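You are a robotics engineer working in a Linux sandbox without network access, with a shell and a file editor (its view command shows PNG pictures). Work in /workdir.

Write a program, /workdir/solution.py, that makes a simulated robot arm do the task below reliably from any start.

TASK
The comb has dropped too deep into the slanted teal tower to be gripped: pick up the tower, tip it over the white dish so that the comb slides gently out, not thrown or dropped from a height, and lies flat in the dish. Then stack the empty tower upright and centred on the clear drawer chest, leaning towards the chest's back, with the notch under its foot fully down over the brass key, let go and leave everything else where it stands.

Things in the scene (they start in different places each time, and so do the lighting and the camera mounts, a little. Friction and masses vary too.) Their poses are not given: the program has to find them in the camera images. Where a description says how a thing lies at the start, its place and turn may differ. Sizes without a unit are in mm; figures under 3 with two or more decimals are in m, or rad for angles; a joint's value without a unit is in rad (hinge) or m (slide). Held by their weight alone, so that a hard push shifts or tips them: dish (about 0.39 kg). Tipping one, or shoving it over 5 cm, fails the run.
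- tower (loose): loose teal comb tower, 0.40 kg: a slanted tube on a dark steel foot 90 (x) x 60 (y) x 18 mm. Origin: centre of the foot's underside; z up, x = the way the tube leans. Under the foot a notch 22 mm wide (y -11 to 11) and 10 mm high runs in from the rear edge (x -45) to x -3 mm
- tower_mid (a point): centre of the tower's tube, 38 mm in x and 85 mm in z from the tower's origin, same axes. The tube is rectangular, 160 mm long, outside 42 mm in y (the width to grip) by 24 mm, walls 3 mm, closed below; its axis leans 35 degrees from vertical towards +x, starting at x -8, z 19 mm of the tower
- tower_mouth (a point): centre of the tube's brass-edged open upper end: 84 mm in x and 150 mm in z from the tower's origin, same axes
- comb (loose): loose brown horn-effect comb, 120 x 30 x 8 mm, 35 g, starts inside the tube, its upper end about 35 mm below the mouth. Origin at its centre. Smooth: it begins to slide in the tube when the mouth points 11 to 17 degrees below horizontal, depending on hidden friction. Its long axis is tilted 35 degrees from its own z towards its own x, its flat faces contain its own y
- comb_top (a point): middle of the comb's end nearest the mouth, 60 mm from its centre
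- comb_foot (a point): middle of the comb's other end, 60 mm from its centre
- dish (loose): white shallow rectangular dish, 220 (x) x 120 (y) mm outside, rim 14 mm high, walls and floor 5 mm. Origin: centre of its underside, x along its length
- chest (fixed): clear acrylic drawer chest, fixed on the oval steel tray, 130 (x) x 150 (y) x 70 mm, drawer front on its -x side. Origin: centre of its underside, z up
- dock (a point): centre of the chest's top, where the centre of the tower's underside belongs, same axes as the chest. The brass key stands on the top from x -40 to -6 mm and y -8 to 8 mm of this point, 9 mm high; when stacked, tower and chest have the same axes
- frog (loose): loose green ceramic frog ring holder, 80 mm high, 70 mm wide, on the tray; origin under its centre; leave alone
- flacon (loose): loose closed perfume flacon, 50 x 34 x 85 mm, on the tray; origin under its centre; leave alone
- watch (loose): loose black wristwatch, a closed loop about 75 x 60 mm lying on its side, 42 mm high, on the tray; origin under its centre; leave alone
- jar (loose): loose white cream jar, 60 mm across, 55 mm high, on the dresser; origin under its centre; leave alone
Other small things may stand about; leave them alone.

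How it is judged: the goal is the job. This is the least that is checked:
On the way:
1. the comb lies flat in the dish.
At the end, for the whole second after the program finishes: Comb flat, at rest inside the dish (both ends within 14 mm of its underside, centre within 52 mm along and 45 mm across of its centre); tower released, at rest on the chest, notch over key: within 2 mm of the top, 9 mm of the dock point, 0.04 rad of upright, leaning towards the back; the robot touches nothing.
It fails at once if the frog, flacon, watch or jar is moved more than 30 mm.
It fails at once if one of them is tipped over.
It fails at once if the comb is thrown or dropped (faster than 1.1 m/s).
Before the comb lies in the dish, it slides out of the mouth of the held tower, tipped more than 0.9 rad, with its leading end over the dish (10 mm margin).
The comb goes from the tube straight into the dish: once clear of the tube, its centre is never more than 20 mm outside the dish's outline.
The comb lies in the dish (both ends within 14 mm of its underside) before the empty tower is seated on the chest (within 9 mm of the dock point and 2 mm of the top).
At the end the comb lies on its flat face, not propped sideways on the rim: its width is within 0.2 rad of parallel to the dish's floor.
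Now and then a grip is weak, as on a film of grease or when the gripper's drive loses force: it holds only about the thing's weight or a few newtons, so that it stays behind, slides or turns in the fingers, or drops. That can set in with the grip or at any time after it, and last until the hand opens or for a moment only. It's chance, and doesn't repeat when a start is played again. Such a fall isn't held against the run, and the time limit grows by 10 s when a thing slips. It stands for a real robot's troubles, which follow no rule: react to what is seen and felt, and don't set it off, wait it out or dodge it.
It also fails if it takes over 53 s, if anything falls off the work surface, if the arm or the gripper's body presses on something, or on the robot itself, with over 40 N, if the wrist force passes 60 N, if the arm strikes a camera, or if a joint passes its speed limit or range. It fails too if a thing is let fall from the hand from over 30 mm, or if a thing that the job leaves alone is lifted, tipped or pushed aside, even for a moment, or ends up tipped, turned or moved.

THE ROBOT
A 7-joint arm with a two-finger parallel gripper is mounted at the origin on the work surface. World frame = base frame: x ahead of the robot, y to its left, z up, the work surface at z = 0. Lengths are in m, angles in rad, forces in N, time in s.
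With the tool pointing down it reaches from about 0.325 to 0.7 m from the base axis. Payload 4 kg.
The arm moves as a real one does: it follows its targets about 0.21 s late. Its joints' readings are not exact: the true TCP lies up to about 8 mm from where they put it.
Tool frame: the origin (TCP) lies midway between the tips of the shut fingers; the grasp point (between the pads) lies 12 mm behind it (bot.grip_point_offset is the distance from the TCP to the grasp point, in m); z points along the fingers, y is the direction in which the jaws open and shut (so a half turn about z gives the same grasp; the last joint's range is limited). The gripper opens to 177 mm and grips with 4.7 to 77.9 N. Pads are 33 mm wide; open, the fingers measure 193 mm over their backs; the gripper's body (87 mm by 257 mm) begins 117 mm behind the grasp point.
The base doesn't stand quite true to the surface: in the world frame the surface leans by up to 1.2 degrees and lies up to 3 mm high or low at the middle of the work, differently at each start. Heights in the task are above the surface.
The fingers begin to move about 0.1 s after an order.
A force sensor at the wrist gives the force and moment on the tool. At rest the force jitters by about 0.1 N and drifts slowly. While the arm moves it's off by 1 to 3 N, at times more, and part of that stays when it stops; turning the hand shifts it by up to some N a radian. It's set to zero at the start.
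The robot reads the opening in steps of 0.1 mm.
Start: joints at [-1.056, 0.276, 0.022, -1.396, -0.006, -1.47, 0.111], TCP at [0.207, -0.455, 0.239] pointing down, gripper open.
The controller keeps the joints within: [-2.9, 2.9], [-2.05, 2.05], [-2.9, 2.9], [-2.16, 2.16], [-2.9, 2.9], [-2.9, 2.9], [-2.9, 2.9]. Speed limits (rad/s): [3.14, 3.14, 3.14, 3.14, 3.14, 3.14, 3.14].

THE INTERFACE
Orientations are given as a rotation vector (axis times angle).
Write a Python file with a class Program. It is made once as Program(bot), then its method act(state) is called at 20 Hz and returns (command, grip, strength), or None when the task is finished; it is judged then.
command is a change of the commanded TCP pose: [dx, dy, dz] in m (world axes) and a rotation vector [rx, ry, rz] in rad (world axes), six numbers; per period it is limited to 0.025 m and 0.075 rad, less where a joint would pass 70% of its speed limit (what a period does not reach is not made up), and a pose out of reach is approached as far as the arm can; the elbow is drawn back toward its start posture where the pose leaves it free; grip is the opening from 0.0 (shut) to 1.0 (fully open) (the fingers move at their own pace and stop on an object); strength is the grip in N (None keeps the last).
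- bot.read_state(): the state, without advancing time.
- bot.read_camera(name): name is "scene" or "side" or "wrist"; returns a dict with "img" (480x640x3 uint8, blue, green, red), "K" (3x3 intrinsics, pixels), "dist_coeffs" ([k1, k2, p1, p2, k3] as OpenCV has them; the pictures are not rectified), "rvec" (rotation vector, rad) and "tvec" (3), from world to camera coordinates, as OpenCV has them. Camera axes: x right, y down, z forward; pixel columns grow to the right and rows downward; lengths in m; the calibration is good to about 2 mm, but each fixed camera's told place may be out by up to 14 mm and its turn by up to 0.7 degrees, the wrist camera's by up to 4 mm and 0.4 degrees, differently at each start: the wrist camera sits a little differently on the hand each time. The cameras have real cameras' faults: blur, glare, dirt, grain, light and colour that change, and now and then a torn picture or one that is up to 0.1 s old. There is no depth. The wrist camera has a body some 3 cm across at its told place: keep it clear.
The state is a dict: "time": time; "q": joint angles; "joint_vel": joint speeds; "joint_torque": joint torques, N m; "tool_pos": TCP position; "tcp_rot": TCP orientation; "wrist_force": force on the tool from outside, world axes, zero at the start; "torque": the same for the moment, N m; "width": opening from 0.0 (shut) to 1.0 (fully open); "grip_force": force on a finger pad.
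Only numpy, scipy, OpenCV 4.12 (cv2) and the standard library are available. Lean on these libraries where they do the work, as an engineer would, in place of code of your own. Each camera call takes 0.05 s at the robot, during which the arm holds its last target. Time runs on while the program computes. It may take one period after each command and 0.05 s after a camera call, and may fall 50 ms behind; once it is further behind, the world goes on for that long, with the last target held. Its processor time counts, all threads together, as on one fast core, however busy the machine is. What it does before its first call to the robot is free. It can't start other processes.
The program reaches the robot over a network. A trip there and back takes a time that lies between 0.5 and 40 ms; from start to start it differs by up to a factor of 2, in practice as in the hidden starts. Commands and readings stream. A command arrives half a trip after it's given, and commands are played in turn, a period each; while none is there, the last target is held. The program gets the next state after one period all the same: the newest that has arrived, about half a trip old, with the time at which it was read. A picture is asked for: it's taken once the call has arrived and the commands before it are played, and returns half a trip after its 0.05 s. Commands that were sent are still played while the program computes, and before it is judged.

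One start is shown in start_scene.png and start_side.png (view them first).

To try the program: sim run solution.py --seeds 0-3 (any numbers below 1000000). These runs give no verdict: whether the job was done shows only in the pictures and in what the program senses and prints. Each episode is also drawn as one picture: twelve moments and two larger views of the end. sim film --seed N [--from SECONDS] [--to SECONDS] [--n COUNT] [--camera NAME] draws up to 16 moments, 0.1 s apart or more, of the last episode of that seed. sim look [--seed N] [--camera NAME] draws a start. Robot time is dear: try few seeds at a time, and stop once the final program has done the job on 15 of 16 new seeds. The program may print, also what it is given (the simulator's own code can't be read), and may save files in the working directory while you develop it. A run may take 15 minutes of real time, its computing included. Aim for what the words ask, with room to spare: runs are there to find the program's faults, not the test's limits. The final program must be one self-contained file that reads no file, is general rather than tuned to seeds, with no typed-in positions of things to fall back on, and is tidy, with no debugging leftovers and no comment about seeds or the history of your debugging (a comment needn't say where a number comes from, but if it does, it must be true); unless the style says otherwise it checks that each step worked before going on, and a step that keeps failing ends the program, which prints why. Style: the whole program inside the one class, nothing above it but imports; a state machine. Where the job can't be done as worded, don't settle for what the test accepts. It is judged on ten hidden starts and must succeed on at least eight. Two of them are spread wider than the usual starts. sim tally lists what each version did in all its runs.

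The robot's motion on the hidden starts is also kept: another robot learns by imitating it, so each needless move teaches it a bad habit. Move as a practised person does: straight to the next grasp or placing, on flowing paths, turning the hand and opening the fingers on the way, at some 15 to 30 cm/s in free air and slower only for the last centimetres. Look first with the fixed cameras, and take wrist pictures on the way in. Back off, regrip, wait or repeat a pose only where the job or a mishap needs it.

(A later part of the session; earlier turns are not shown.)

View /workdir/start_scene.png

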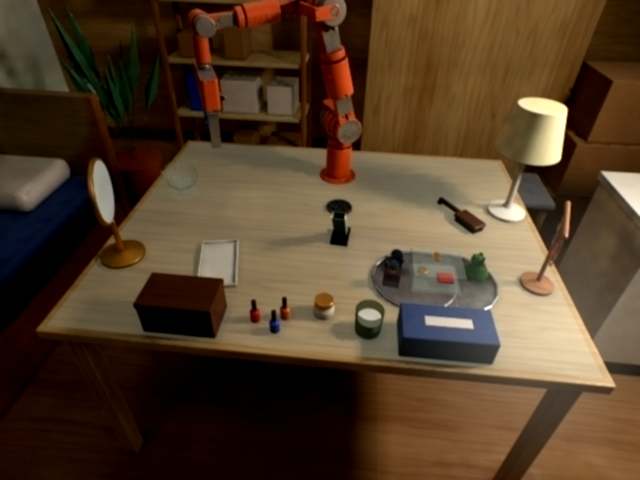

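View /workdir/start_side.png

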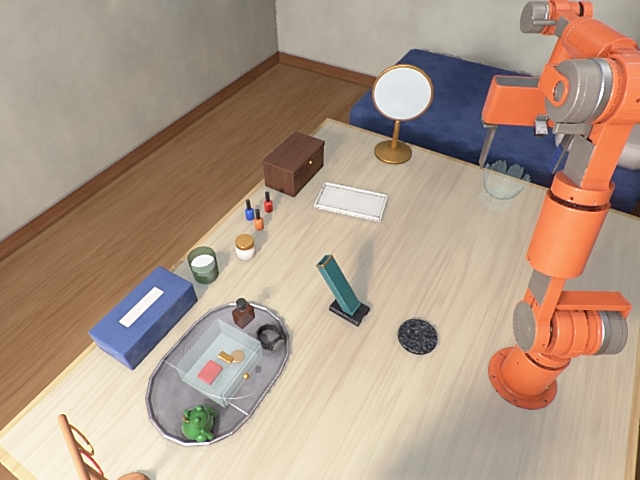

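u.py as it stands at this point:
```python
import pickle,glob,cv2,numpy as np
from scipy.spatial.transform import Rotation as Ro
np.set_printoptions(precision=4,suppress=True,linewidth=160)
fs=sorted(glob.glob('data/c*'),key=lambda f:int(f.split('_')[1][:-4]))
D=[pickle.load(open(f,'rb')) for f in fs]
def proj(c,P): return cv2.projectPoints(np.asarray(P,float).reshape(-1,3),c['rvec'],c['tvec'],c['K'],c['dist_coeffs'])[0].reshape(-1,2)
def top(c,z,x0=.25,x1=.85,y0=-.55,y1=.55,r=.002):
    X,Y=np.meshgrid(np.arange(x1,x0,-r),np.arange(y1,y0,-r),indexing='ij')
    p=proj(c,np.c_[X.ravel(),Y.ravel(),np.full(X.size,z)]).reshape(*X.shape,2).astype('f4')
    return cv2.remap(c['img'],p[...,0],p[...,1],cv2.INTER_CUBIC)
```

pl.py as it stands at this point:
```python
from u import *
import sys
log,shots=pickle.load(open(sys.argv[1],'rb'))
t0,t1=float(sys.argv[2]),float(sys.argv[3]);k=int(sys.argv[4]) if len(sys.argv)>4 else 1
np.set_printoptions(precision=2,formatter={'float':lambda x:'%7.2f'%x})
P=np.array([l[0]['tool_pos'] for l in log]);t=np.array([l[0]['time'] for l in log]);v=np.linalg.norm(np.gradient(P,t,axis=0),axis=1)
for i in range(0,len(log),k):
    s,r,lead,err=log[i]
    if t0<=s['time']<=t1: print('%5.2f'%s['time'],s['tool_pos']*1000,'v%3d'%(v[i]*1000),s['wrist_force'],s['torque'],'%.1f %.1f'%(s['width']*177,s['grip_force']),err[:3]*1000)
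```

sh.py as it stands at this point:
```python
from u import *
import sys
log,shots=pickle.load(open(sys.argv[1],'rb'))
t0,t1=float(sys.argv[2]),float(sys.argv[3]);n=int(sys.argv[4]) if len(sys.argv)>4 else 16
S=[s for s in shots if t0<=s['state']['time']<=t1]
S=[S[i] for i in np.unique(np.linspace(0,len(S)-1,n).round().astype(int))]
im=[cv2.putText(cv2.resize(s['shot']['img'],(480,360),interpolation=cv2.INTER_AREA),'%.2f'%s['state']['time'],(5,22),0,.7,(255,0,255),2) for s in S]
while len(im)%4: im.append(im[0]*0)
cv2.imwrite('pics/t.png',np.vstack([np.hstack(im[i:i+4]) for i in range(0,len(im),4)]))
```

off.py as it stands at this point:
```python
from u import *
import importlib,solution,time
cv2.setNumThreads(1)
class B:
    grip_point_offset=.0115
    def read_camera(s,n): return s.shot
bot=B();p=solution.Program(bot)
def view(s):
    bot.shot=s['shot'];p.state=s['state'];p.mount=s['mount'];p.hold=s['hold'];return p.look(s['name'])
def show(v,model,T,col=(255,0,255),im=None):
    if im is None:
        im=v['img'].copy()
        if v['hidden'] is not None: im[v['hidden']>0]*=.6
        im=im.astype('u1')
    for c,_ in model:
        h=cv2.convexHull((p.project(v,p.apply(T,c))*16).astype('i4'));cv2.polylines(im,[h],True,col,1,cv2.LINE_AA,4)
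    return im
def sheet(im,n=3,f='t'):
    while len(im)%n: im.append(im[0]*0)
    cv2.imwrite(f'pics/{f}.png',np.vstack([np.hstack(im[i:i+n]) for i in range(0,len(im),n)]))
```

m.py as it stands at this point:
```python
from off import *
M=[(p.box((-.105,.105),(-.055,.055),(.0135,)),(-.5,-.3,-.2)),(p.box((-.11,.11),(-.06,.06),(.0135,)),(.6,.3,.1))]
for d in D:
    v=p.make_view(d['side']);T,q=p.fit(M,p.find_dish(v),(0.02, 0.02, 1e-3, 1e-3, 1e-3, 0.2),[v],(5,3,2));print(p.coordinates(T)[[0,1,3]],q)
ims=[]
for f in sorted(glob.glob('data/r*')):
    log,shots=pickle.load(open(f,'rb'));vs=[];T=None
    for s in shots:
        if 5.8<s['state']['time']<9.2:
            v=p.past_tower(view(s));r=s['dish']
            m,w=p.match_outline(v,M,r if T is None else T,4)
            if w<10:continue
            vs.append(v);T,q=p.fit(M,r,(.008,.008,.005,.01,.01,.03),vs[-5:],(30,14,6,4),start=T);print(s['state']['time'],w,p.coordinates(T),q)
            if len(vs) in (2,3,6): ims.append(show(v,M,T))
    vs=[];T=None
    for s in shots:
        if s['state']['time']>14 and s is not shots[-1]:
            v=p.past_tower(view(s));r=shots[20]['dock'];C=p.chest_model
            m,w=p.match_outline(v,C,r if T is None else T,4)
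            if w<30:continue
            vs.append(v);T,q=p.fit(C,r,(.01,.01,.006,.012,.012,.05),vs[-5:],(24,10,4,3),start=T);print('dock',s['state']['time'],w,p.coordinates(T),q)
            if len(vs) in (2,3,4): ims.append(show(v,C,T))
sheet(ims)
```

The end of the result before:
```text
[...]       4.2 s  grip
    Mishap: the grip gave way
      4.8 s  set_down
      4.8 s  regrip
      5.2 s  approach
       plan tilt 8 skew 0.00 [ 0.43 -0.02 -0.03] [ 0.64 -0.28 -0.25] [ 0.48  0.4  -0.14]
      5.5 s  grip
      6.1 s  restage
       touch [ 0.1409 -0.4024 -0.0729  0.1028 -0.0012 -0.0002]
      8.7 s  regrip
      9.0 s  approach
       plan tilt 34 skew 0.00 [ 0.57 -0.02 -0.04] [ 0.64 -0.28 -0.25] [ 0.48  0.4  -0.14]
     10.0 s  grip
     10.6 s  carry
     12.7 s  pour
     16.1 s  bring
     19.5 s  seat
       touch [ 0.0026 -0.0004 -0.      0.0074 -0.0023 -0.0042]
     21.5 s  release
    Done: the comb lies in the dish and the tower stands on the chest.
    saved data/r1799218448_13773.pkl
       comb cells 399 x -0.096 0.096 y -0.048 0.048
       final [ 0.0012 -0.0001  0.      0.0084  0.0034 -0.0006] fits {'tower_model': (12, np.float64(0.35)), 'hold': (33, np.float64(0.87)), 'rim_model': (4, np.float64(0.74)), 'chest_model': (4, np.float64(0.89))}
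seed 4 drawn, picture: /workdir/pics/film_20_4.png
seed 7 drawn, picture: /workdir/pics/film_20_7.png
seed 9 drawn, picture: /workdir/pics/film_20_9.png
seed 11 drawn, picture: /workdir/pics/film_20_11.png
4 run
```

```bash
cd /workdir; cat > pf.py <<'E'
from u import *
import sys
for t,n,c,q in pickle.load(open(sys.argv[1].replace('/r','/f'),'rb')):
    if float(sys.argv[2])<=t<=float(sys.argv[3]): print('%.2f'%t,n.ljust(12),c,'%.2f'%q)
E
python3 pf.py data/r1799218458_13769.pkl 10 30; python3 pl.py data/r1799218458_13769.pkl 10.5 24 4;  python3 sh.py data/r1799218458_13769.pkl 11 27 28; python3 pl.py data/r1799218448_13773.pkl 4.2 6 1
```

View /workdir/pics/t.png

```text
10.04 hold         [ 0.023  -0.0006  0.0677  0.0016 -0.5741  0.0005] 0.92
10.39 hold         [ 0.023  -0.0006  0.0677  0.0014 -0.5741  0.0008] 0.94
10.75 hold         [ 0.0234 -0.0007  0.0676  0.0019 -0.5808 -0.0006] 0.93
11.10 hold         [ 0.0227 -0.0006  0.0679  0.001  -0.5695  0.0006] 0.96
11.46 hold         [ 0.0203 -0.0005  0.0691  0.0014 -0.5352  0.0034] 0.87
11.56 hold         [ 0.0219 -0.0006  0.0676  0.0016 -0.5455  0.002 ] 0.77
11.92 hold         [ 0.0246 -0.0008  0.0667  0.0024 -0.588  -0.0022] 0.88
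12.27 hold         [ 0.026  -0.0011  0.066   0.005  -0.6062 -0.0042] 0.91
12.37 hold         [ 0.026  -0.001   0.0663  0.0044 -0.6108 -0.004 ] 0.89
12.37 hold         [ 0.0263 -0.0011  0.0658  0.0052 -0.6099 -0.005 ] 0.87
13.57 hold         [ 0.024  -0.0008  0.0673 -0.0011 -0.5806 -0.    ] 0.98
15.23 tower_model  [ 0.4615  0.237   0.0035 -0.2107 -0.0014  0.0115] 0.94
15.23 tower_model  [ 0.4615  0.237   0.0035 -0.2107 -0.0014  0.0115] 0.94
15.68 hold         [ 0.0234 -0.0008  0.0679 -0.0011 -0.5807 -0.0045] 0.98
16.03 hold         [ 0.0236 -0.0009  0.0679 -0.0061 -0.5877 -0.0008] 0.98
16.03 rim_model    [ 0.6226  0.3181  0.0046  0.2308 -0.0066  0.0007] 0.68
16.39 hold         [ 0.0252 -0.0009  0.0692 -0.0064 -0.5745 -0.    ] 0.98
16.39 rim_model    [ 0.6221  0.3183  0.0054  0.2326 -0.0056  0.0014] 0.73
16.74 hold         [ 0.0253 -0.0009  0.0693 -0.0069 -0.5785  0.0011] 0.98
16.74 rim_model    [ 0.6218  0.3184  0.0057  0.2327 -0.005   0.0015] 0.68
17.10 hold         [ 0.0262 -0.001   0.0692 -0.0052 -0.5956 -0.0022] 0.93
17.45 hold         [ 0.0265 -0.0011  0.0688 -0.0044 -0.5971 -0.0034] 0.93
17.80 hold         [ 0.0265 -0.0011  0.0686 -0.0042 -0.5935 -0.0039] 0.90
18.16 hold         [ 0.0267 -0.0011  0.0684 -0.0038 -0.5931 -0.0044] 0.91
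18.51 hold         [ 0.0263 -0.0011  0.0685 -0.0044 -0.5872 -0.0035] 0.91
18.87 hold         [ 0.0252 -0.001   0.0686 -0.0067 -0.5663 -0.001 ] 0.96
19.22 hold         [ 0.0258 -0.0011  0.0685 -0.0046 -0.5755 -0.0036] 0.95
19.22 chest_model  [ 0.5541 -0.2818  0.0727 -0.1834 -0.0006  0.0007] 0.98
19.57 hold         [ 0.0256 -0.0011  0.0685 -0.0058 -0.5723 -0.0028] 0.94
19.57 chest_model  [ 0.5546 -0.2898  0.0677 -0.1724  0.0062  0.0084] 0.75
19.93 hold         [ 0.0254 -0.0011  0.0684 -0.0062 -0.5687 -0.0022] 0.95
20.27 hold         [ 0.0255 -0.0011  0.0682 -0.0061 -0.5673 -0.0024] 0.94
20.63 hold         [ 0.0253 -0.0011  0.0685 -0.0067 -0.567  -0.0014] 0.95
21.98 hold         [ 0.025  -0.001   0.0686 -0.0076 -0.5675 -0.0013] 0.96
22.34 hold         [ 0.0251 -0.001   0.0687 -0.0072 -0.566  -0.0004] 0.95
24.99 tower_model  [ 0.5602 -0.287   0.0688 -0.1718  0.0104  0.0197] 0.98
24.99 tower_model  [ 0.5602 -0.287   0.0688 -0.1718  0.0104  0.0196] 0.98
10.60 [ 421.51  361.07   71.61] v 73 [  -0.31    0.14   -4.77] [  -0.44   -1.75   -0.02] 41.6 64.9 [  -2.30   -0.97    1.77]
10.85 [ 407.31  363.99   79.59] v 65 [  -1.26    0.23   -3.86] [  -0.47   -1.59    0.03] 41.6 64.9 [  -2.30   -0.97    1.77]
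11.05 [ 407.08  364.23   91.59] v 88 [  -0.47    1.06   -5.07] [  -0.41   -1.49   -0.00] 41.6 64.9 [  -2.30   -0.97    1.77]
11.31 [ 412.00  366.12  114.48] v 71 [  -1.50    0.67   -4.62] [  -0.18   -1.08   -0.06] 41.6 64.9 [  -2.30   -0.97    1.77]
11.56 [ 424.81  345.10  131.58] v152 [  -2.55    0.11   -4.14] [  -0.20   -0.63    0.00] 41.6 64.9 [  -2.30   -0.97    1.77]
11.82 [ 439.24  309.61  138.51] v192 [  -1.84    1.34   -5.30] [   0.04   -0.44   -0.03] 41.6 64.9 [  -2.30   -0.97    1.77]
12.07 [ 460.51  254.39  144.40] v223 [  -1.17    0.85   -4.97] [  -0.10   -0.30    0.02] 41.6 64.9 [  -2.30   -0.97    1.77]
12.27 [ 476.13  212.63  148.34] v240 [  -2.10    2.42   -4.20] [   0.20    0.05    0.01] 41.6 64.9 [  -2.30   -0.97    1.77]
12.62 [ 497.59  149.03  154.89] v 21 [   0.66   -2.92   -3.59] [  -0.60   -0.19   -0.05] 41.6 64.9 [  -2.30   -0.97    1.77]
12.82 [ 487.07  183.07  150.71] v174 [  -2.83    5.18   -4.11] [   0.51    0.34    0.06] 41.6 64.9 [  -2.30   -0.97    1.77]
13.03 [ 485.86  196.07  136.13] v102 [  -1.43    0.57   -3.22] [  -0.04    0.35    0.02] 41.6 64.9 [  -2.30   -0.97    1.77]
13.22 [ 488.21  205.43  116.02] v114 [  -2.43    0.51   -4.77] [   0.11    0.62    0.02] 41.6 64.9 [  -2.30   -0.97    1.77]
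13.43 [ 491.90  216.91   98.84] v105 [  -2.63    0.43   -5.36] [   0.21    0.95    0.03] 41.6 64.9 [  -2.30   -0.97    1.77]
13.68 [ 489.61  232.73   82.79] v 38 [  -2.78    0.65   -5.62] [   0.27    1.29    0.06] 41.6 64.9 [  -2.30   -0.97    1.77]
13.88 [ 489.61  232.78   80.76] v 28 [  -2.64    1.08   -4.97] [   0.24    1.23    0.05] 41.6 64.9 [  -2.30   -0.97    1.77]
14.08 [ 489.00  227.56   77.37] v 39 [  -2.33    0.81   -4.74] [   0.23    1.21    0.04] 41.6 64.9 [  -2.31   -0.97    1.77]
14.28 [ 489.12  226.23   74.84] v 12 [  -2.54    1.15   -4.52] [   0.27    1.20    0.06] 41.6 64.9 [  -2.31   -1.27    1.77]
14.48 [ 488.66  227.02   71.98] v 22 [  -2.78    0.67   -4.99] [   0.23    1.23    0.03] 41.6 64.9 [  -2.31   -1.39    1.77]
14.68 [ 489.25  228.71   67.60] v 24 [  -2.40    0.82   -4.92] [   0.25    1.22    0.04] 41.6 64.9 [  -2.31   -1.39    1.77]
14.88 [ 489.50  229.32   62.11] v 24 [  -2.23    0.93   -4.57] [   0.25    1.21    0.04] 41.6 64.9 [  -2.31   -1.39    1.77]
15.08 [ 489.85  229.47   59.83] v 15 [  -2.84   -0.81   -2.12] [   0.01    0.88   -0.07] 46.0 0.0 [  -2.31   -1.39    2.46]
15.33 [ 488.68  228.57   59.34] v  2 [  -2.76    0.41   -0.78] [   0.12    0.74    0.01] 75.4 0.0 [  -2.31   -1.39    2.63]
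15.53 [ 489.04  227.50   60.40] v 14 [  -2.81    0.89   -0.41] [   0.14    0.67    0.05] 63.7 0.0 [  -2.31   -1.44    2.56]
15.78 [ 491.43  229.42   62.05] v 13 [  -2.77    0.52    0.07] [   0.15    1.05    0.03] 41.6 64.9 [  -2.33   -1.62    2.56]
15.98 [ 491.95  230.13   62.13] v 10 [  -1.95    1.40   -2.58] [   0.35    0.93    0.09] 41.6 65.0 [  -2.33   -1.62    2.56]
16.24 [ 490.15  228.39   73.50] v 71 [  -2.11    0.27   -5.59] [   0.24    1.21    0.03] 41.6 65.0 [  -2.33   -1.62    2.56]
16.49 [ 488.14  237.36   90.79] v 71 [  -1.41    0.81   -3.41] [   0.21    1.01    0.05] 41.6 65.0 [  -2.33   -1.62    2.56]
16.69 [ 483.90  251.92   96.06] v114 [  -1.77    1.21   -5.21] [   0.14    0.97    0.03] 41.6 65.0 [  -2.33   -1.62    2.56]
16.95 [ 478.98  280.65  101.64] v100 [  -2.18    0.83   -4.04] [   0.05    0.54    0.02] 41.6 65.0 [  -2.33   -1.62    2.56]
17.20 [ 477.93  290.60  107.08] v 57 [  -1.36    1.23   -3.60] [   0.11    0.24    0.03] 41.6 65.0 [  -2.33   -1.62    2.56]
17.40 [ 485.30  271.39  112.34] v190 [  -2.68    2.34   -3.85] [   0.29    0.25    0.05] 41.6 65.0 [  -2.33   -1.62    2.56]
17.65 [ 501.92  214.70  123.35] v210 [  -1.62    0.23   -4.79] [   0.03    0.35    0.03] 41.6 65.0 [  -2.33   -1.62    2.56]
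17.91 [ 518.51  156.32  135.02] v253 [  -2.07    1.25   -4.10] [  -0.00    0.55    0.02] 41.6 65.0 [  -2.33   -1.62    2.56]
18.11 [ 530.31  117.33  142.60] v232 [  -2.48    3.11   -5.45] [   0.35    0.69    0.11] 41.6 65.0 [  -2.33   -1.62    2.56]
18.36 [ 546.50   57.55  153.34] v206 [  -3.64    1.65   -5.19] [   0.12    0.87    0.05] 41.6 65.0 [  -2.33   -1.62    2.56]
18.62 [ 563.98   -1.64  164.91] v257 [  -1.26    0.74   -5.25] [   0.14    0.90    0.04] 41.6 65.0 [  -2.33   -1.62    2.56]
18.82 [ 575.52  -40.61  172.50] v212 [  -1.13    2.34   -3.44] [   0.39    1.03    0.14] 41.6 65.0 [  -2.33   -1.62    2.56]
19.07 [ 584.38  -89.63  179.53] v140 [  -1.35    0.84   -4.74] [   0.21    1.15    0.03] 41.6 65.0 [  -2.33   -1.62    2.56]
19.32 [ 579.07 -128.23  178.38] v150 [  -1.83    0.24   -5.19] [   0.24    1.19    0.03] 41.6 65.0 [  -2.33   -1.62    2.56]
19.52 [ 576.13 -152.39  179.48] v114 [  -2.93    2.34   -5.48] [   0.33    1.25    0.09] 41.6 65.0 [  -2.33   -1.62    2.56]
19.77 [ 572.43 -185.57  181.22] v110 [  -3.01    0.06   -4.90] [   0.24    1.27    0.03] 41.6 65.0 [  -2.33   -1.62    2.56]
20.02 [ 575.02 -217.76  178.11] v141 [  -2.19    0.05   -5.59] [   0.21    1.18    0.02] 41.6 65.0 [  -2.33   -1.62    2.56]
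20.23 [ 578.12 -242.64  174.68] v143 [  -1.35    2.96   -4.52] [   0.34    1.21    0.09] 41.6 65.0 [  -2.33   -1.62    2.56]
20.48 [ 581.03 -278.71  169.10] v112 [  -2.86    0.32   -4.37] [   0.20    1.22    0.02] 41.6 65.0 [  -2.33   -1.62    2.56]
20.73 [ 584.86 -295.19  158.74] v 56 [  -2.57    0.19   -4.97] [   0.18    1.19    0.01] 41.6 65.0 [  -2.33   -1.62    2.56]
20.93 [ 586.89 -296.04  150.39] v 35 [  -2.54    0.62   -4.62] [   0.19    1.21    0.03] 41.6 65.0 [  -2.33   -1.62    2.56]
21.13 [ 589.51 -296.93  146.78] v 21 [  -2.07    0.72   -4.26] [   0.18    1.13    0.02] 41.6 65.0 [  -2.33   -1.62    2.59]
21.33 [ 587.91 -297.39  142.31] v 18 [  -2.38    1.11   -4.75] [   0.22    1.19    0.05] 41.6 65.0 [  -2.33   -1.62    2.60]
21.53 [ 587.21 -297.72  138.52] v 15 [  -2.19    0.84   -4.83] [   0.24    1.18    0.05] 41.6 65.0 [  -2.33   -1.62    2.60]
21.73 [ 588.92 -298.96  137.98] v  5 [  -3.32    1.79    5.67] [   0.46    0.48    0.14] 41.6 65.0 [  -2.29   -1.73    2.93]
21.93 [ 589.11 -299.36  137.94] v  1 [  -2.47    2.66    7.08] [   0.65    0.13    0.20] 41.6 65.0 [  -2.18   -1.89    3.56]
22.19 [ 585.34 -297.91  137.73] v 21 [  -2.42    0.67   -3.30] [   0.15    1.01    0.01] 41.6 65.0 [  -2.33   -1.89    2.76]
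22.44 [ 588.18 -295.28  142.87] v 23 [  -1.66    0.93   -4.27] [   0.24    1.12    0.06] 41.6 65.0 [  -2.92   -1.89    1.56]
22.64 [ 589.59 -293.70  143.52] v  8 [  -1.99    1.11   -4.79] [   0.22    1.17    0.05] 41.6 65.0 [  -3.03   -1.89    1.53]
22.84 [ 590.96 -292.54  143.66] v 11 [  -2.05    1.10   -4.47] [   0.24    1.18    0.05] 41.6 65.0 [  -3.04   -1.74    1.70]
23.04 [ 592.77 -293.95  144.61] v  9 [  -2.02    0.66   -4.58] [   0.21    1.11    0.04] 41.6 65.0 [  -2.74   -1.70    2.37]
23.24 [ 591.35 -294.25  139.89] v 35 [  -2.44    1.17   -4.45] [   0.25    1.19    0.05] 41.6 65.0 [  -2.59   -1.70    2.99]
23.44 [ 590.35 -294.14  133.81] v 26 [  -2.39    1.53   -4.84] [   0.42    1.13    0.10] 41.6 65.0 [  -2.59   -1.70    2.99]
23.64 [ 590.46 -294.21  129.75] v 12 [  -2.45    2.18   -1.62] [   0.72    0.85    0.18] 41.6 65.0 [  -2.59   -1.70    2.99]
23.84 [ 591.71 -295.08  128.84] v 14 [  -2.70    0.06   -1.23] [   0.04    0.72   -0.01] 46.0 0.0 [  -2.46   -1.77    3.40]
 4.22 [ 450.48  -15.06   42.80] v 12 [   0.82    0.47    0.57] [   0.03    0.18   -0.00] 76.0 0.0 [  -0.42   -0.01    0.56]
 4.27 [ 450.14  -15.06   42.19] v 14 [   0.78    0.68    0.19] [   0.03    0.19   -0.00] 76.0 0.0 [  -0.63   -0.01    0.67]
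 4.32 [ 449.69  -15.03   41.60] v 15 [   0.98    0.11   -0.11] [   0.03    0.19    0.00] 76.0 0.0 [  -0.89   -0.04    0.75]
 4.37 [ 449.18  -15.02   41.02] v 15 [   1.41    0.24    0.30] [   0.03    0.20   -0.01] 71.7 0.0 [  -1.21   -0.09    0.80]
 4.42 [ 448.63  -15.03   40.45] v  9 [   0.90    0.41    0.14] [   0.02    0.22    0.00] 63.7 0.0 [  -1.58   -0.15    0.82]
 4.47 [ 448.64  -15.02   40.20] v  9 [   0.73    0.59    0.37] [   0.03    0.22   -0.01] 54.4 0.0 [  -1.93   -0.21    0.84]
 4.52 [ 449.34  -14.49   40.28] v 14 [   1.23    2.05   -0.17] [   0.24    0.18    0.04] 44.7 0.2 [  -2.20   -0.22    0.87]
 4.57 [ 449.78  -14.09   40.30] v  9 [  -0.74    0.43    1.24] [   0.11    0.59    0.01] 41.6 64.8 [  -2.42   -0.22    0.91]
 4.67 [ 450.55  -14.16   40.30] v  6 [   0.07    0.67   -0.32] [   0.15    0.48    0.01] 41.6 64.8 [  -2.61   -0.22    0.95]
 4.72 [ 450.87  -14.23   40.31] v  7 [   0.56    0.56   -1.43] [   0.13    0.48    0.01] 41.6 64.8 [  -2.78   -0.22    0.99]
 4.77 [ 451.33  -14.24   40.45] v 10 [   0.45    0.85   -2.89] [   0.11    0.42    0.01] 41.7 37.1 [  -2.91   -0.22    1.03]
 4.82 [ 451.80  -14.30   40.79] v 13 [   0.16    0.79   -2.97] [   0.14    0.45    0.01] 41.7 31.8 [  -2.97   -0.22    1.06]
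 4.92 [ 452.92  -14.41   42.51] v 11 [   1.16    0.87   -2.37] [   0.17    0.24   -0.00] 41.7 31.1 [  -2.97   -0.22    1.16]
 4.97 [ 452.94  -14.40   42.95] v  7 [   1.41    0.28   -2.30] [   0.17    0.20   -0.00] 41.7 31.1 [  -2.97   -0.22    1.16]
 5.03 [ 452.83  -14.70   43.14] v  8 [   1.12    0.30    0.49] [   0.02    0.15    0.01] 46.1 0.0 [  -2.97   -0.22    0.99]
 5.08 [ 452.34  -15.02   43.07] v  8 [   0.17    0.02    0.16] [  -0.00    0.23   -0.00] 54.1 0.0 [  -2.97   -0.22    1.14]
 5.12 [ 452.12  -15.10   43.14] v  2 [   0.45    0.69    0.63] [   0.02    0.20    0.00] 63.4 0.0 [  -2.97   -0.23    1.30]
 5.17 [ 452.15  -15.03   43.22] v  2 [   0.66    0.50    0.49] [   0.02    0.20   -0.01] 71.3 0.0 [  -2.97   -0.23    1.46]
 5.28 [ 452.34  -14.85   43.39] v  1 [   0.87    0.23    0.36] [   0.02    0.20   -0.00] 75.4 0.0 [  -2.97   -0.23    1.61]
 5.33 [ 452.32  -14.80   43.38] v  5 [   0.56    0.41    0.31] [   0.03    0.20    0.00] 75.8 0.0 [  -2.97   -0.23    1.74]
 5.38 [ 451.99  -14.79   43.02] v 12 [   0.59    0.73    0.61] [   0.03    0.19    0.00] 76.0 0.0 [  -2.97   -0.23    1.83]
 5.42 [ 451.55  -14.84   42.37] v  9 [   0.30    0.35    0.39] [   0.03    0.25    0.00] 76.0 0.0 [  -2.97   -0.23    1.85]
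 5.47 [ 452.14  -14.84   42.06] v 12 [   0.68    0.33    0.18] [   0.03    0.21   -0.00] 76.0 0.0 [  -2.97   -0.23    1.85]
 5.53 [ 452.66  -14.96   41.92] v  9 [   0.99    0.56    0.29] [   0.03    0.20    0.00] 76.0 0.0 [  -2.97   -0.23    1.85]
 5.58 [ 452.97  -15.21   41.71] v 10 [   0.69    0.24    0.42] [   0.03    0.19    0.00] 76.0 0.0 [  -2.97   -0.23    1.85]
 5.62 [ 453.42  -15.50   41.56] v 12 [   0.66    0.43    0.46] [   0.03    0.19   -0.01] 71.7 0.0 [  -2.97   -0.23    1.85]
 5.67 [ 453.97  -15.82   41.45] v 12 [   0.89    0.25   -0.17] [   0.03    0.17    0.00] 63.7 0.0 [  -2.97   -0.23    1.85]
 5.72 [ 454.48  -16.12   41.36] v 10 [   0.87   -0.08    0.36] [   0.03    0.17   -0.00] 54.4 0.0 [  -2.97   -0.23    1.85]
 5.78 [ 454.94  -16.20   41.29] v  9 [  -0.81    1.98    6.29] [   1.51    0.08    0.24] 44.7 3.7 [  -2.97   -0.23    1.85]
 5.83 [ 455.41  -16.08   41.33] v  6 [   0.76    0.18    0.58] [   0.24    0.10    0.12] 41.6 64.9 [  -2.97   -0.23    1.85]
 5.92 [ 455.55  -16.08   41.39] v  1 [  -0.12    0.70    3.06] [   0.32    0.23    0.06] 41.6 64.9 [  -2.97   -0.23    1.85]
 5.97 [ 455.58  -16.07   41.41] v  0 [  -0.19    0.82    2.91] [   0.33    0.23    0.06] 41.6 64.9 [  -2.97   -0.23    1.85]
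```

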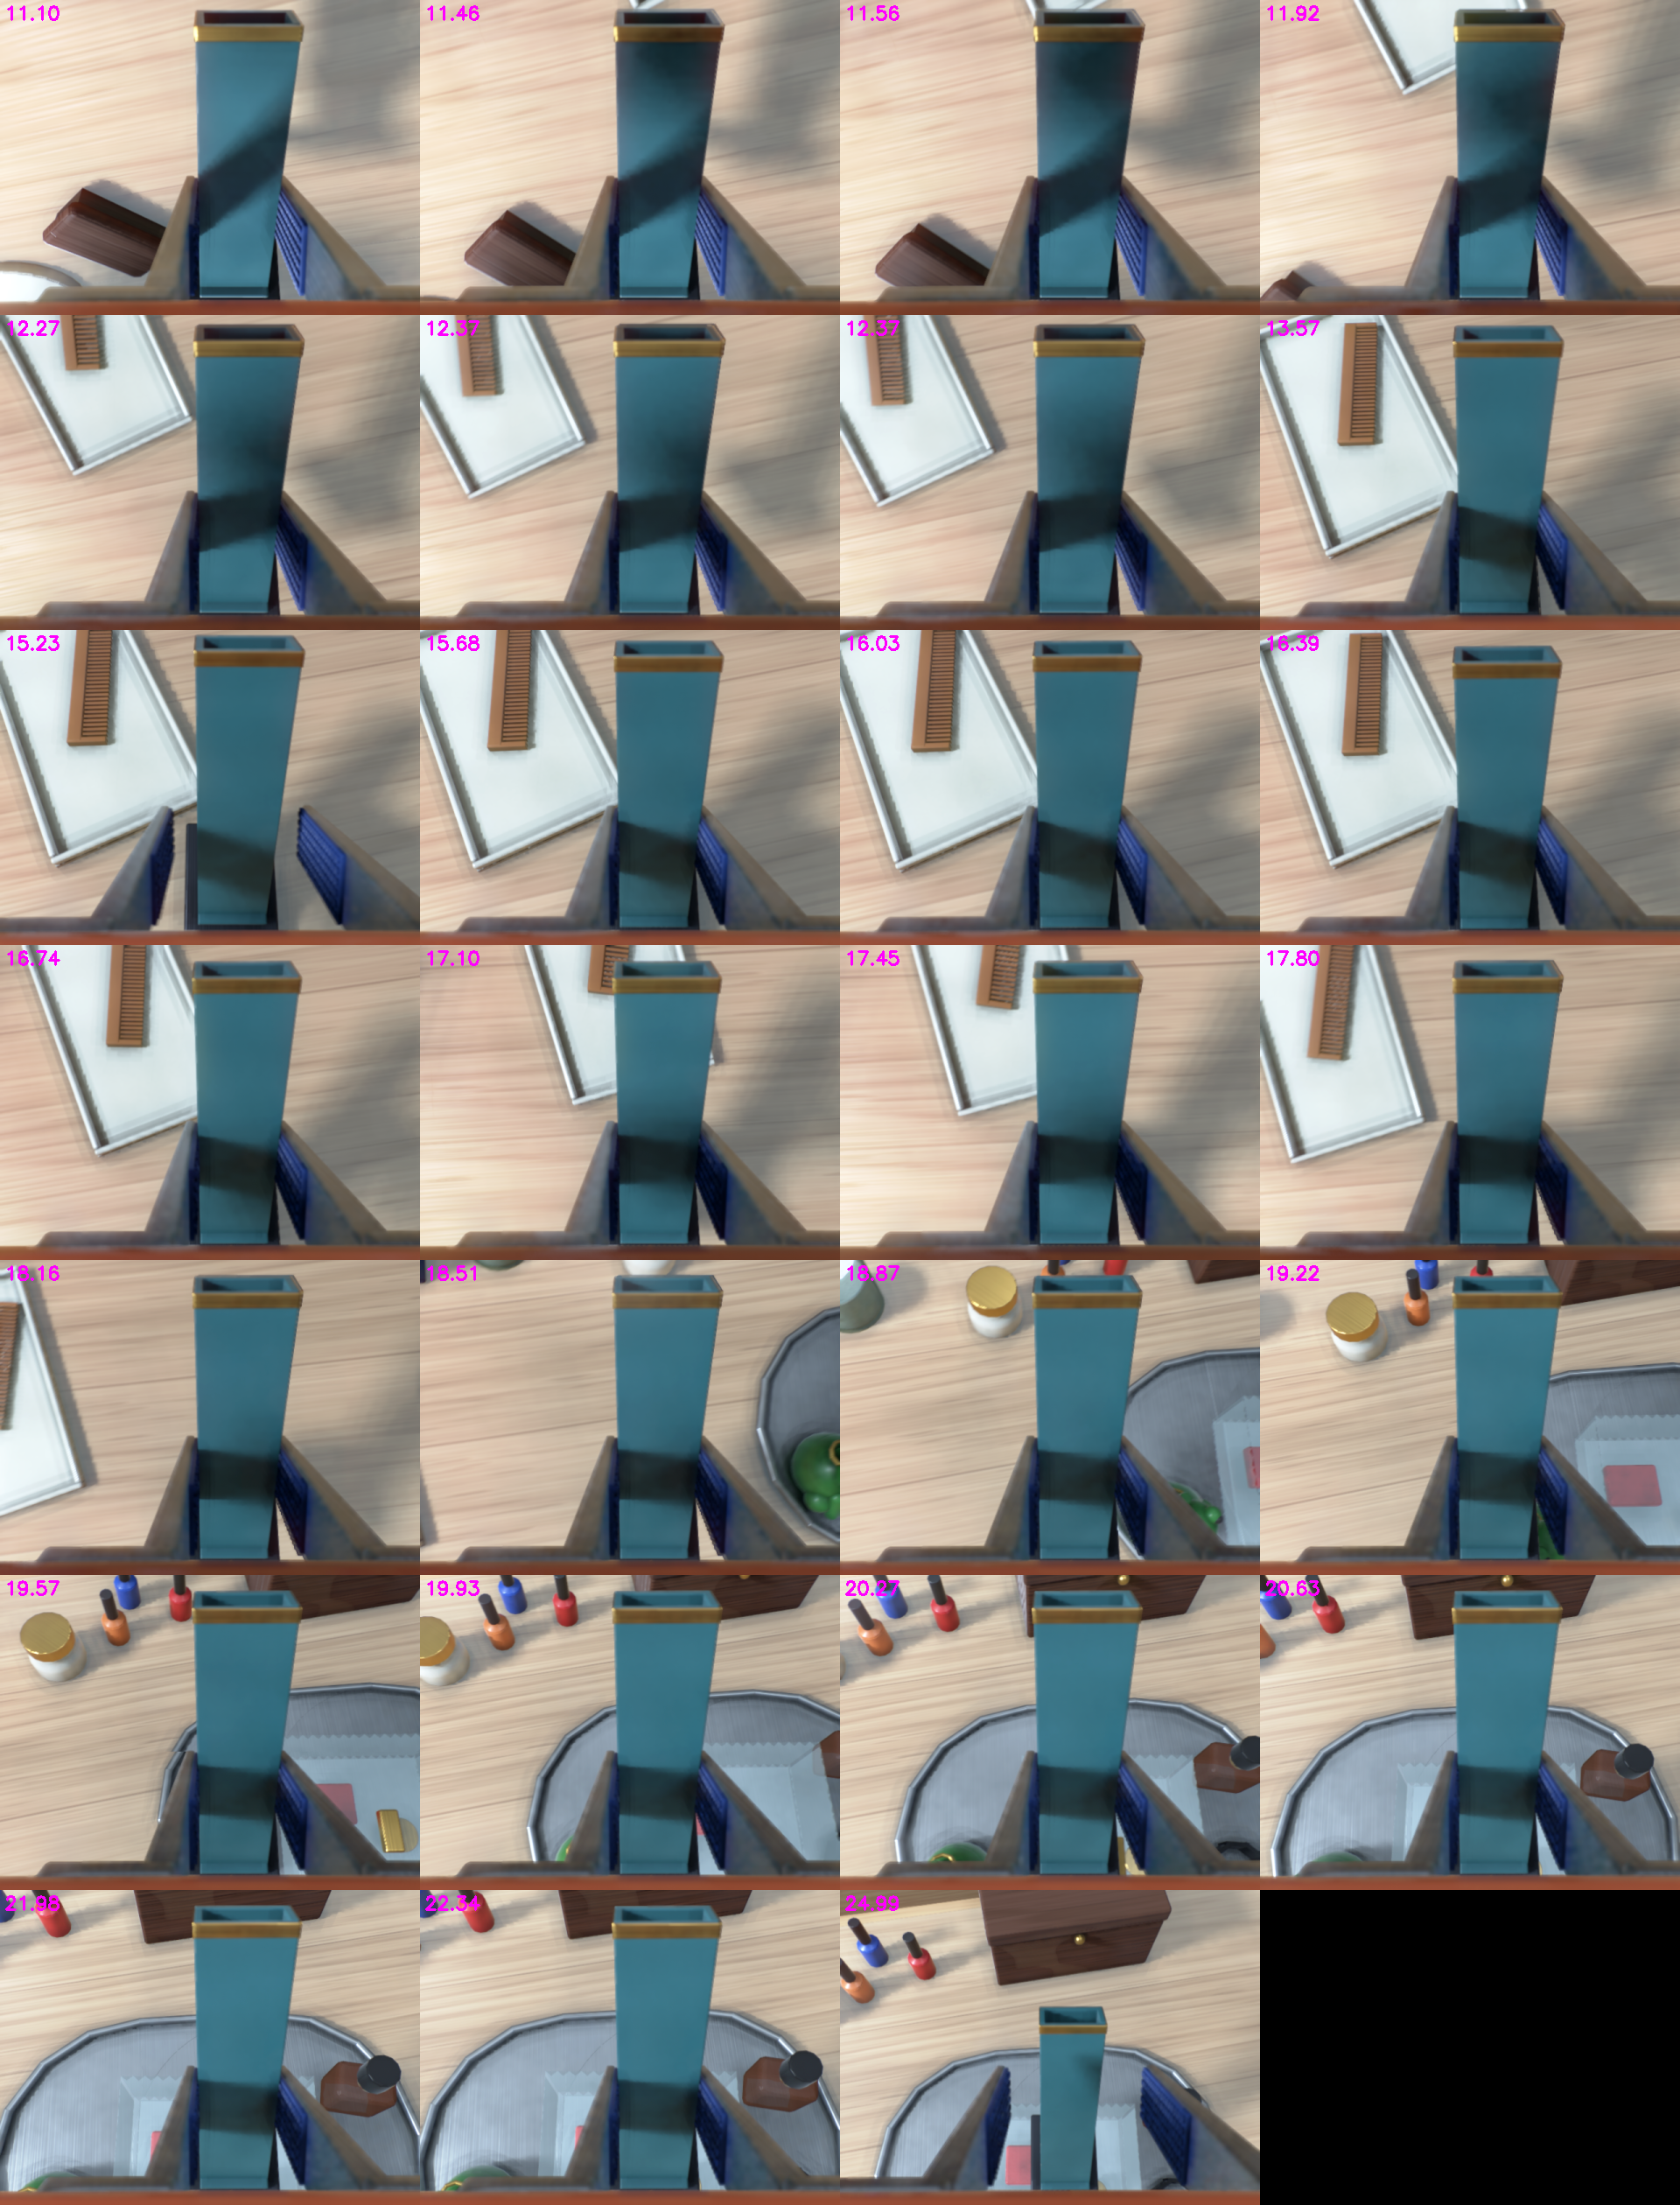

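```bash
cd /workdir; cat > m.py <<'E'
from off import *
ims=[];cm=[]
for f in sorted(glob.glob('data/r*')):
    log,shots=pickle.load(open(f,'rb'));print(f);T0=shots[-1]['dock'];C=p.chest_model
    P=np.array([l[0]['tool_pos'] for l in log]);t=np.array([l[0]['time'] for l in log]);V=np.gradient(P,t,axis=0)
    p.pours=1;p.dish=shots[-1]['dish']
    for s in shots:
        if s['state']['time']>10 and s['hold'] is not None and s['name']=='wrist':
            v=p.past_tower(view(s))
            px=p.project(v,p.apply(p.dish,p.dish_floor));seen=p.unhidden(v['hidden'],px.reshape(-1,2)).reshape(px.shape[:2])
            if seen.mean()>.35:
                p.comb_seen[:]=0;p.note_comb(v);a=p.sample(v['img'],px);a[~seen]=0
                cm.append(cv2.resize(np.hstack([a,np.dstack([p.comb_seen*255]*3)]).astype('u1'),None,fx=4,fy=4,interpolation=0))
            m,w=p.match_outline(v,C,T0,4)
            if w<40:continue
            T,q=p.fit(C,T0,(.01,.01,.0005,.001,.001,.04),[v],(24,10,4,3));T2,q2=p.fit(C,T0,(.01,.01,.005,.012,.012,.04),[v],(24,10,4,3))
            i=np.searchsorted(t,s['state']['time'])
            print('%.2f'%s['state']['time'],w,p.coordinates(np.linalg.inv(T0)@T)[:2]*1000,'%.2f'%q,p.coordinates(np.linalg.inv(T0)@T2)[:3]*1000,'%.2f'%q2,'v',(V[i]*1000).round(),'cam-state',((v['hand']@np.linalg.inv(p.tool_to_hand))[:3,3]-s['state']['tool_pos']).round(4)*1000)
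sheet(cm,9)
E
python3 m.py
```

View /workdir/pics/t.png

```text
data/r1799217685_7612.pkl
Traceback (most recent call last):
  File "/workdir/m.py", line 9, in <module>
    v=p.past_tower(view(s))
                   ~~~~^^^
  File "/workdir/off.py", line 9, in view
    bot.shot=s['shot'];p.state=s['state'];p.mount=s['mount'];p.hold=s['hold'];return p.look(s['name'])
                                                                                     ~~~~~~^^^^^^^^^^^
  File "/workdir/solution.py", line 713, in look
    inner = self.gap / 2 - 0.001
            ^^^^^^^^
AttributeError: 'Program' object has no attribute 'gap'
```

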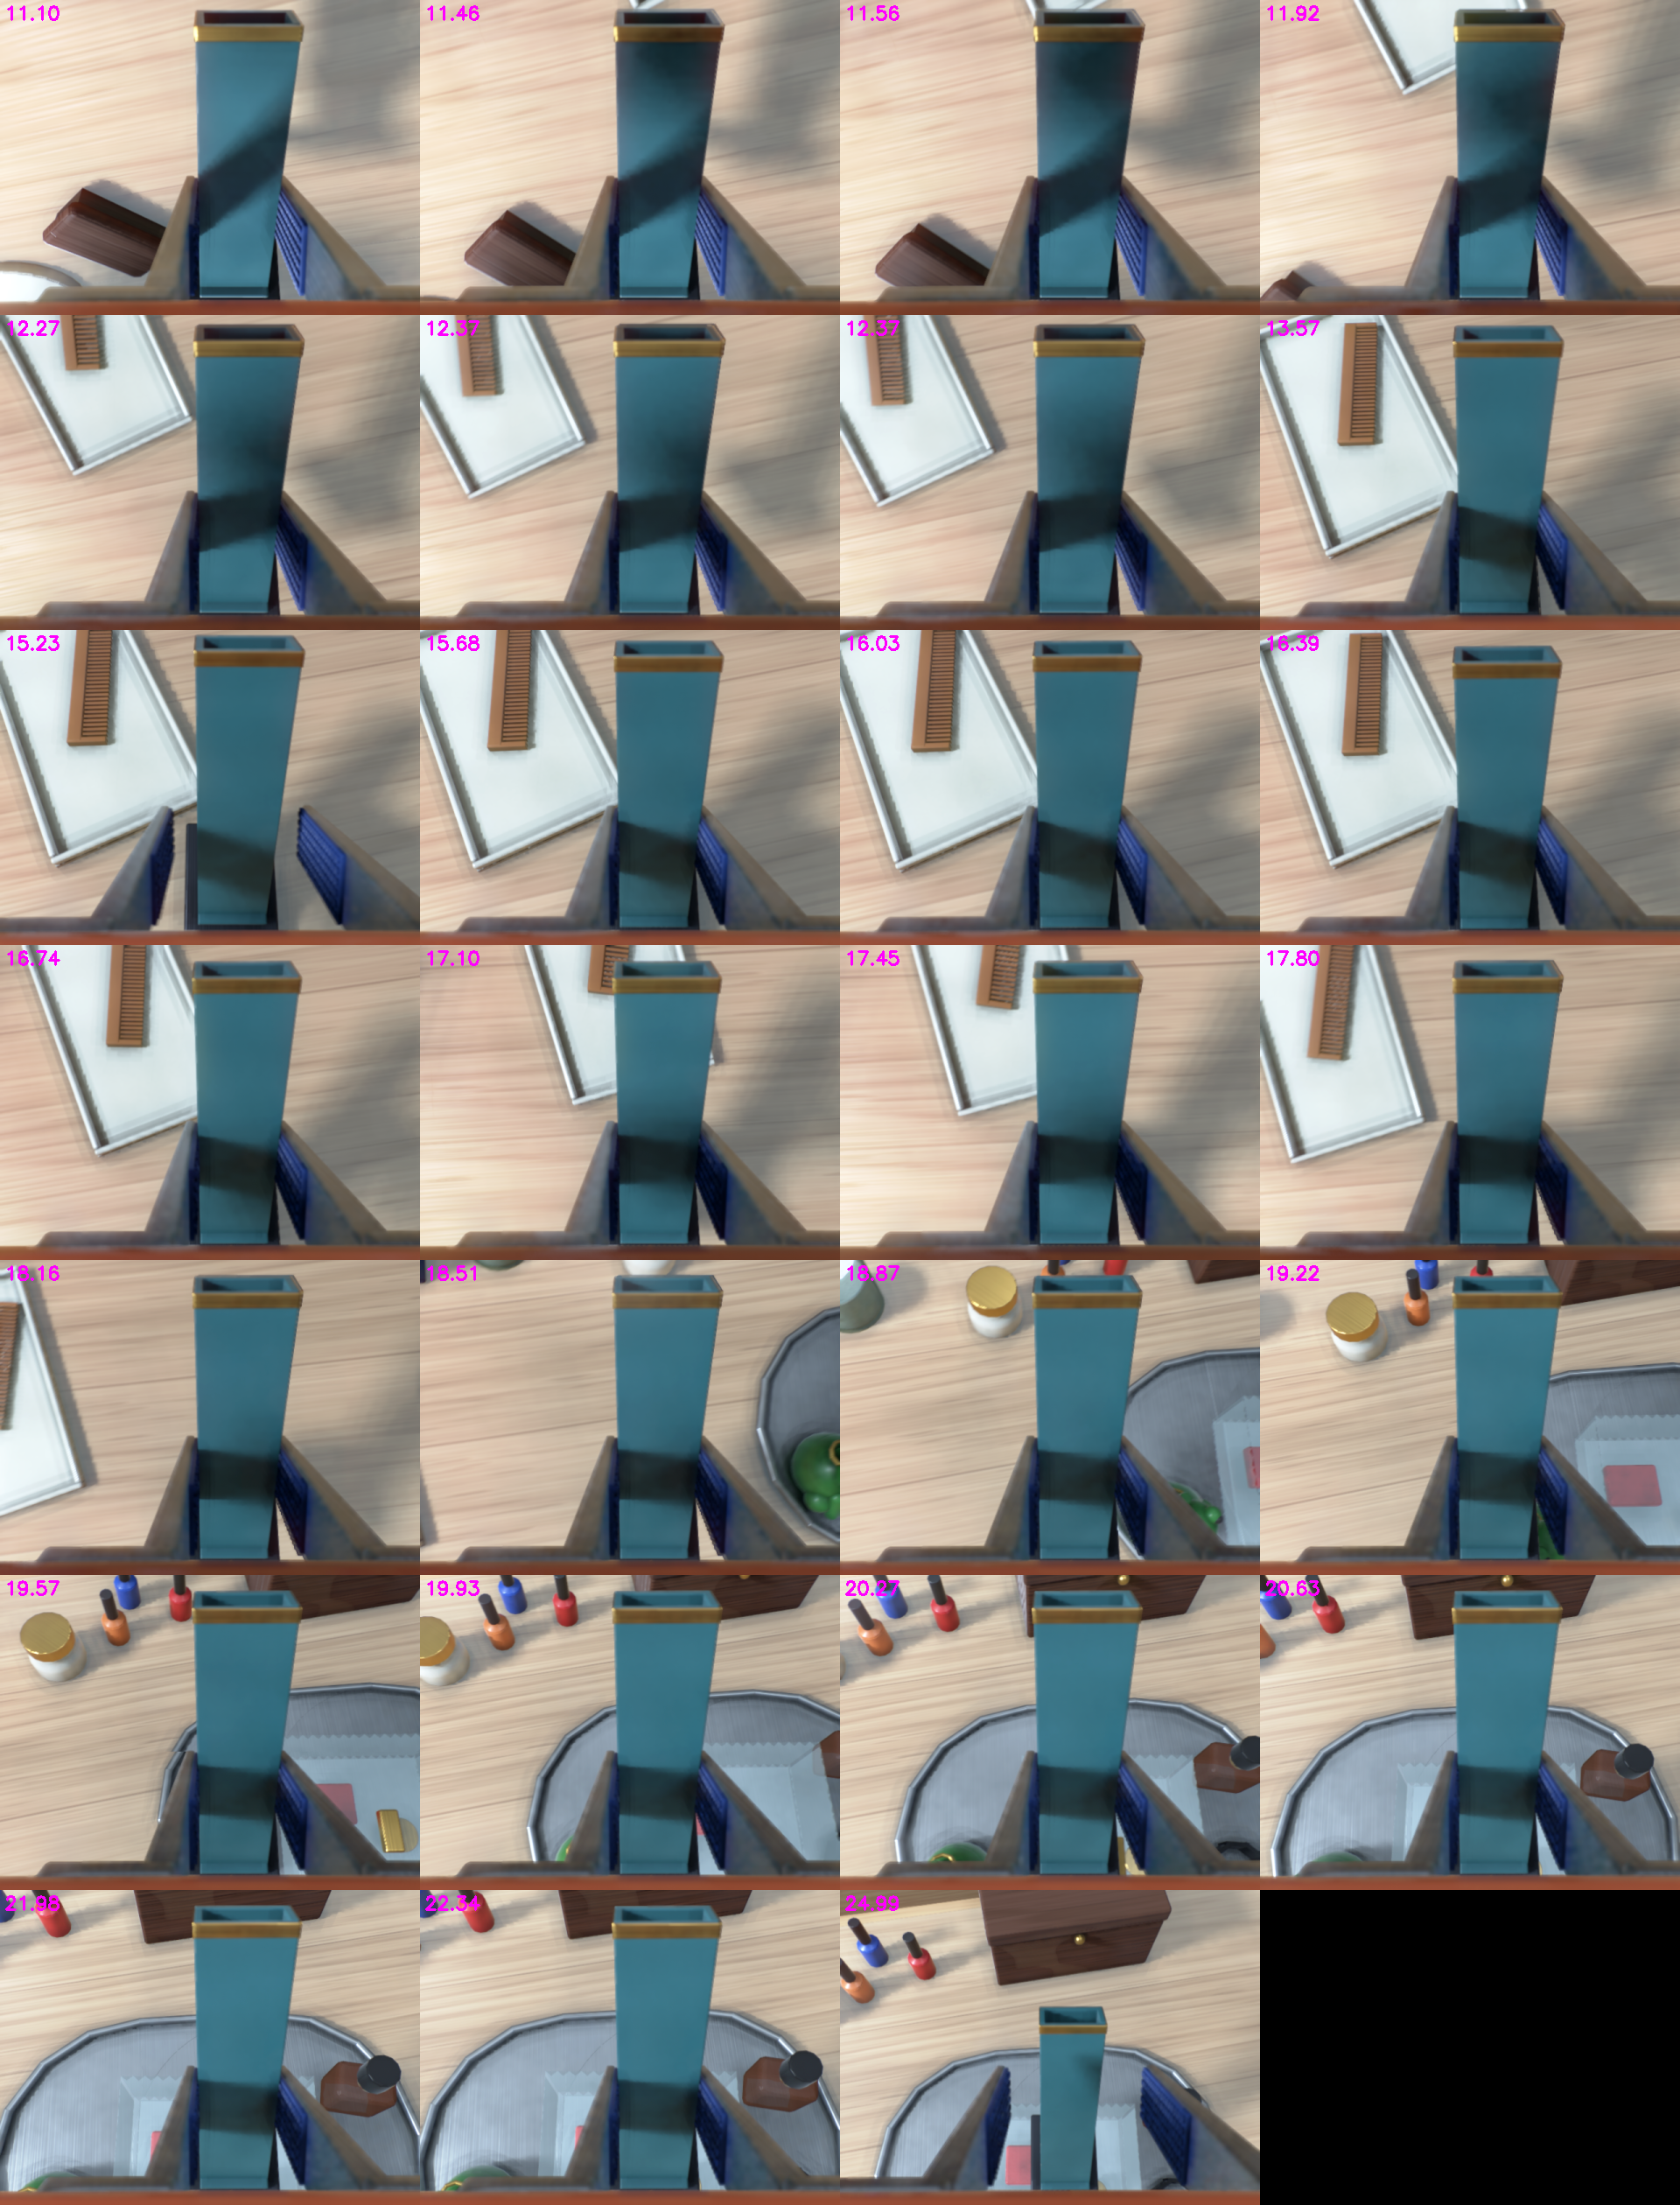

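```bash
cd /workdir; sed -i "s/p.state=s\['state'\];/p.state=s['state'];p.gap=s['state']['width']*.177;/" off.py; python3 m.py
```

View /workdir/pics/t.png

```text
data/r1799217685_7612.pkl
13.92 78 [-0.6442 -1.3634] 0.53 [-0.6681 -1.327   0.1388] 0.53 v [  89. -142.   20.] cam-state [ 0.  0. -0.]
14.18 120 [-0.3985 -0.6005] 0.93 [-0.1104 -1.3463 -1.9578] 0.94 v [  14. -100.    1.] cam-state [-0.  0. -0.]
14.47 201 [-0.0117 -0.4032] 0.96 [ 0.5675 -1.5073 -2.8202] 0.99 v [  18. -113.   16.] cam-state [-0. -0. -0.]
14.78 143 [ 0.0296 -0.093 ] 0.91 [ 0.7714 -0.4137 -1.1018] 1.00 v [  30. -107.   -7.] cam-state [ 0.3 -0.8 -0.1]
data/r1799217708_7613.pkl
15.39 84 [ 0.3784 -0.9162] 0.51 [ 0.2866 -0.1651 -2.0733] 0.51 v [ 72. 152.  11.] cam-state [0.6 1.2 0.1]
15.66 193 [0.405  0.1338] 0.83 [ 0.743  -1.1598  3.545 ] 0.92 v [ 52. 123.   7.] cam-state [0.4 1.1 0.1]
15.92 285 [0.2475 0.0525] 0.83 [0.3689 0.0403 0.3789] 0.84 v [ 17. 100.   2.] cam-state [0.1 0.9 0. ]
16.18 284 [0.1625 0.0737] 0.83 [ 0.1577  0.0901 -0.5111] 0.81 v [19. 89. 15.] cam-state [0.2 0.8 0.1]
16.44 264 [-0.031   0.0002] 0.84 [-0.0272  0.0153 -0.4273] 0.83 v [33. 89.  2.] cam-state [0.3 0.8 0. ]
16.70 223 [-0.1895 -0.0569] 0.71 [-0.4542  0.0574 -1.5831] 0.78 v [ 40.  97. -10.] cam-state [ 0.3  0.8 -0.1]
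21.11 42 [-0.8701  0.7965] 0.95 [-0.8749  0.8022 -0.08  ] 0.95 v [ 0. -6. 45.] cam-state [-0.  -0.   0.3]
data/r1799218410_13772.pkl
13.12 50 [-1.3092 -0.8478] 0.98 [-1.3881 -0.0936  1.7161] 0.96 v [  75. -193.   18.] cam-state [ 0.6 -1.7  0.2]
13.47 120 [-0.3635 -0.1461] 0.97 [-0.3604  0.0975  0.828 ] 0.97 v [  -7. -114.   -4.] cam-state [-0.  -0.8 -0. ]
13.84 208 [0.1213 0.1554] 1.00 [0.0958 0.4593 0.8905] 1.00 v [  27. -110.   -7.] cam-state [ 0.2 -0.9 -0. ]
data/r1799218417_13768.pkl
13.59 83 [0.1229 0.1437] 0.84 [ 0.1845  1.834  -3.7526] 0.91 v [ 54. 217.   9.] cam-state [0. 0. 0.]
13.94 276 [ 0.1804 -0.1277] 0.94 [ 0.1563 -0.3515  0.7491] 0.94 v [ 44. 165.   1.] cam-state [0. 0. 0.]
14.30 252 [-0.0467 -0.0984] 1.00 [-0.0528 -0.4001  1.0595] 0.99 v [ 45. 139. -14.] cam-state [0. 0. 0.]
14.65 158 [-0.3238  0.1681] 0.84 [-0.241   0.3979 -0.8501] 0.84 v [ 73. 130. -10.] cam-state [ 0.  0. -0.]
15.01 53 [-0.2683  0.166 ] 0.98 [-0.5621 -0.3299  2.9737] 0.98 v [ 52.  94. -28.] cam-state [-2.4 -4.1  1. ]
data/r1799218448_13773.pkl
18.46 123 [ 0.6243 -0.1373] 0.89 [ 0.9215  1.8123 -4.2748] 0.89 v [ -1. 179.  -6.] cam-state [-0.  0. -0.]
18.81 282 [ 0.2353 -0.0495] 0.95 [ 0.2804 -0.014  -0.3022] 0.95 v [ 35. 144.  -7.] cam-state [ 0.3  1.3 -0.1]
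19.17 221 [-0.4473 -0.0837] 0.99 [-0.5446 -0.37    1.0333] 0.99 v [ 45. 127. -19.] cam-state [ 0.  0. -0.]
19.52 80 [-1.1621  0.1232] 1.00 [-1.7444 -0.6379  3.1737] 0.99 v [ 68. 131.  -6.] cam-state [-0.  0. -0.]
data/r1799218458_13769.pkl
19.22 107 [-0.6188  5.2027] 1.00 [-1.3813  6.9068  3.8087] 0.99 v [ -32. -160.  -11.] cam-state [-0.  0. -0.]
19.57 147 [ 0.3374 -0.0778] 0.99 [0.1147 0.0479 0.6477] 1.00 v [ -12. -132.   13.] cam-state [-0. -0. -0.]
```

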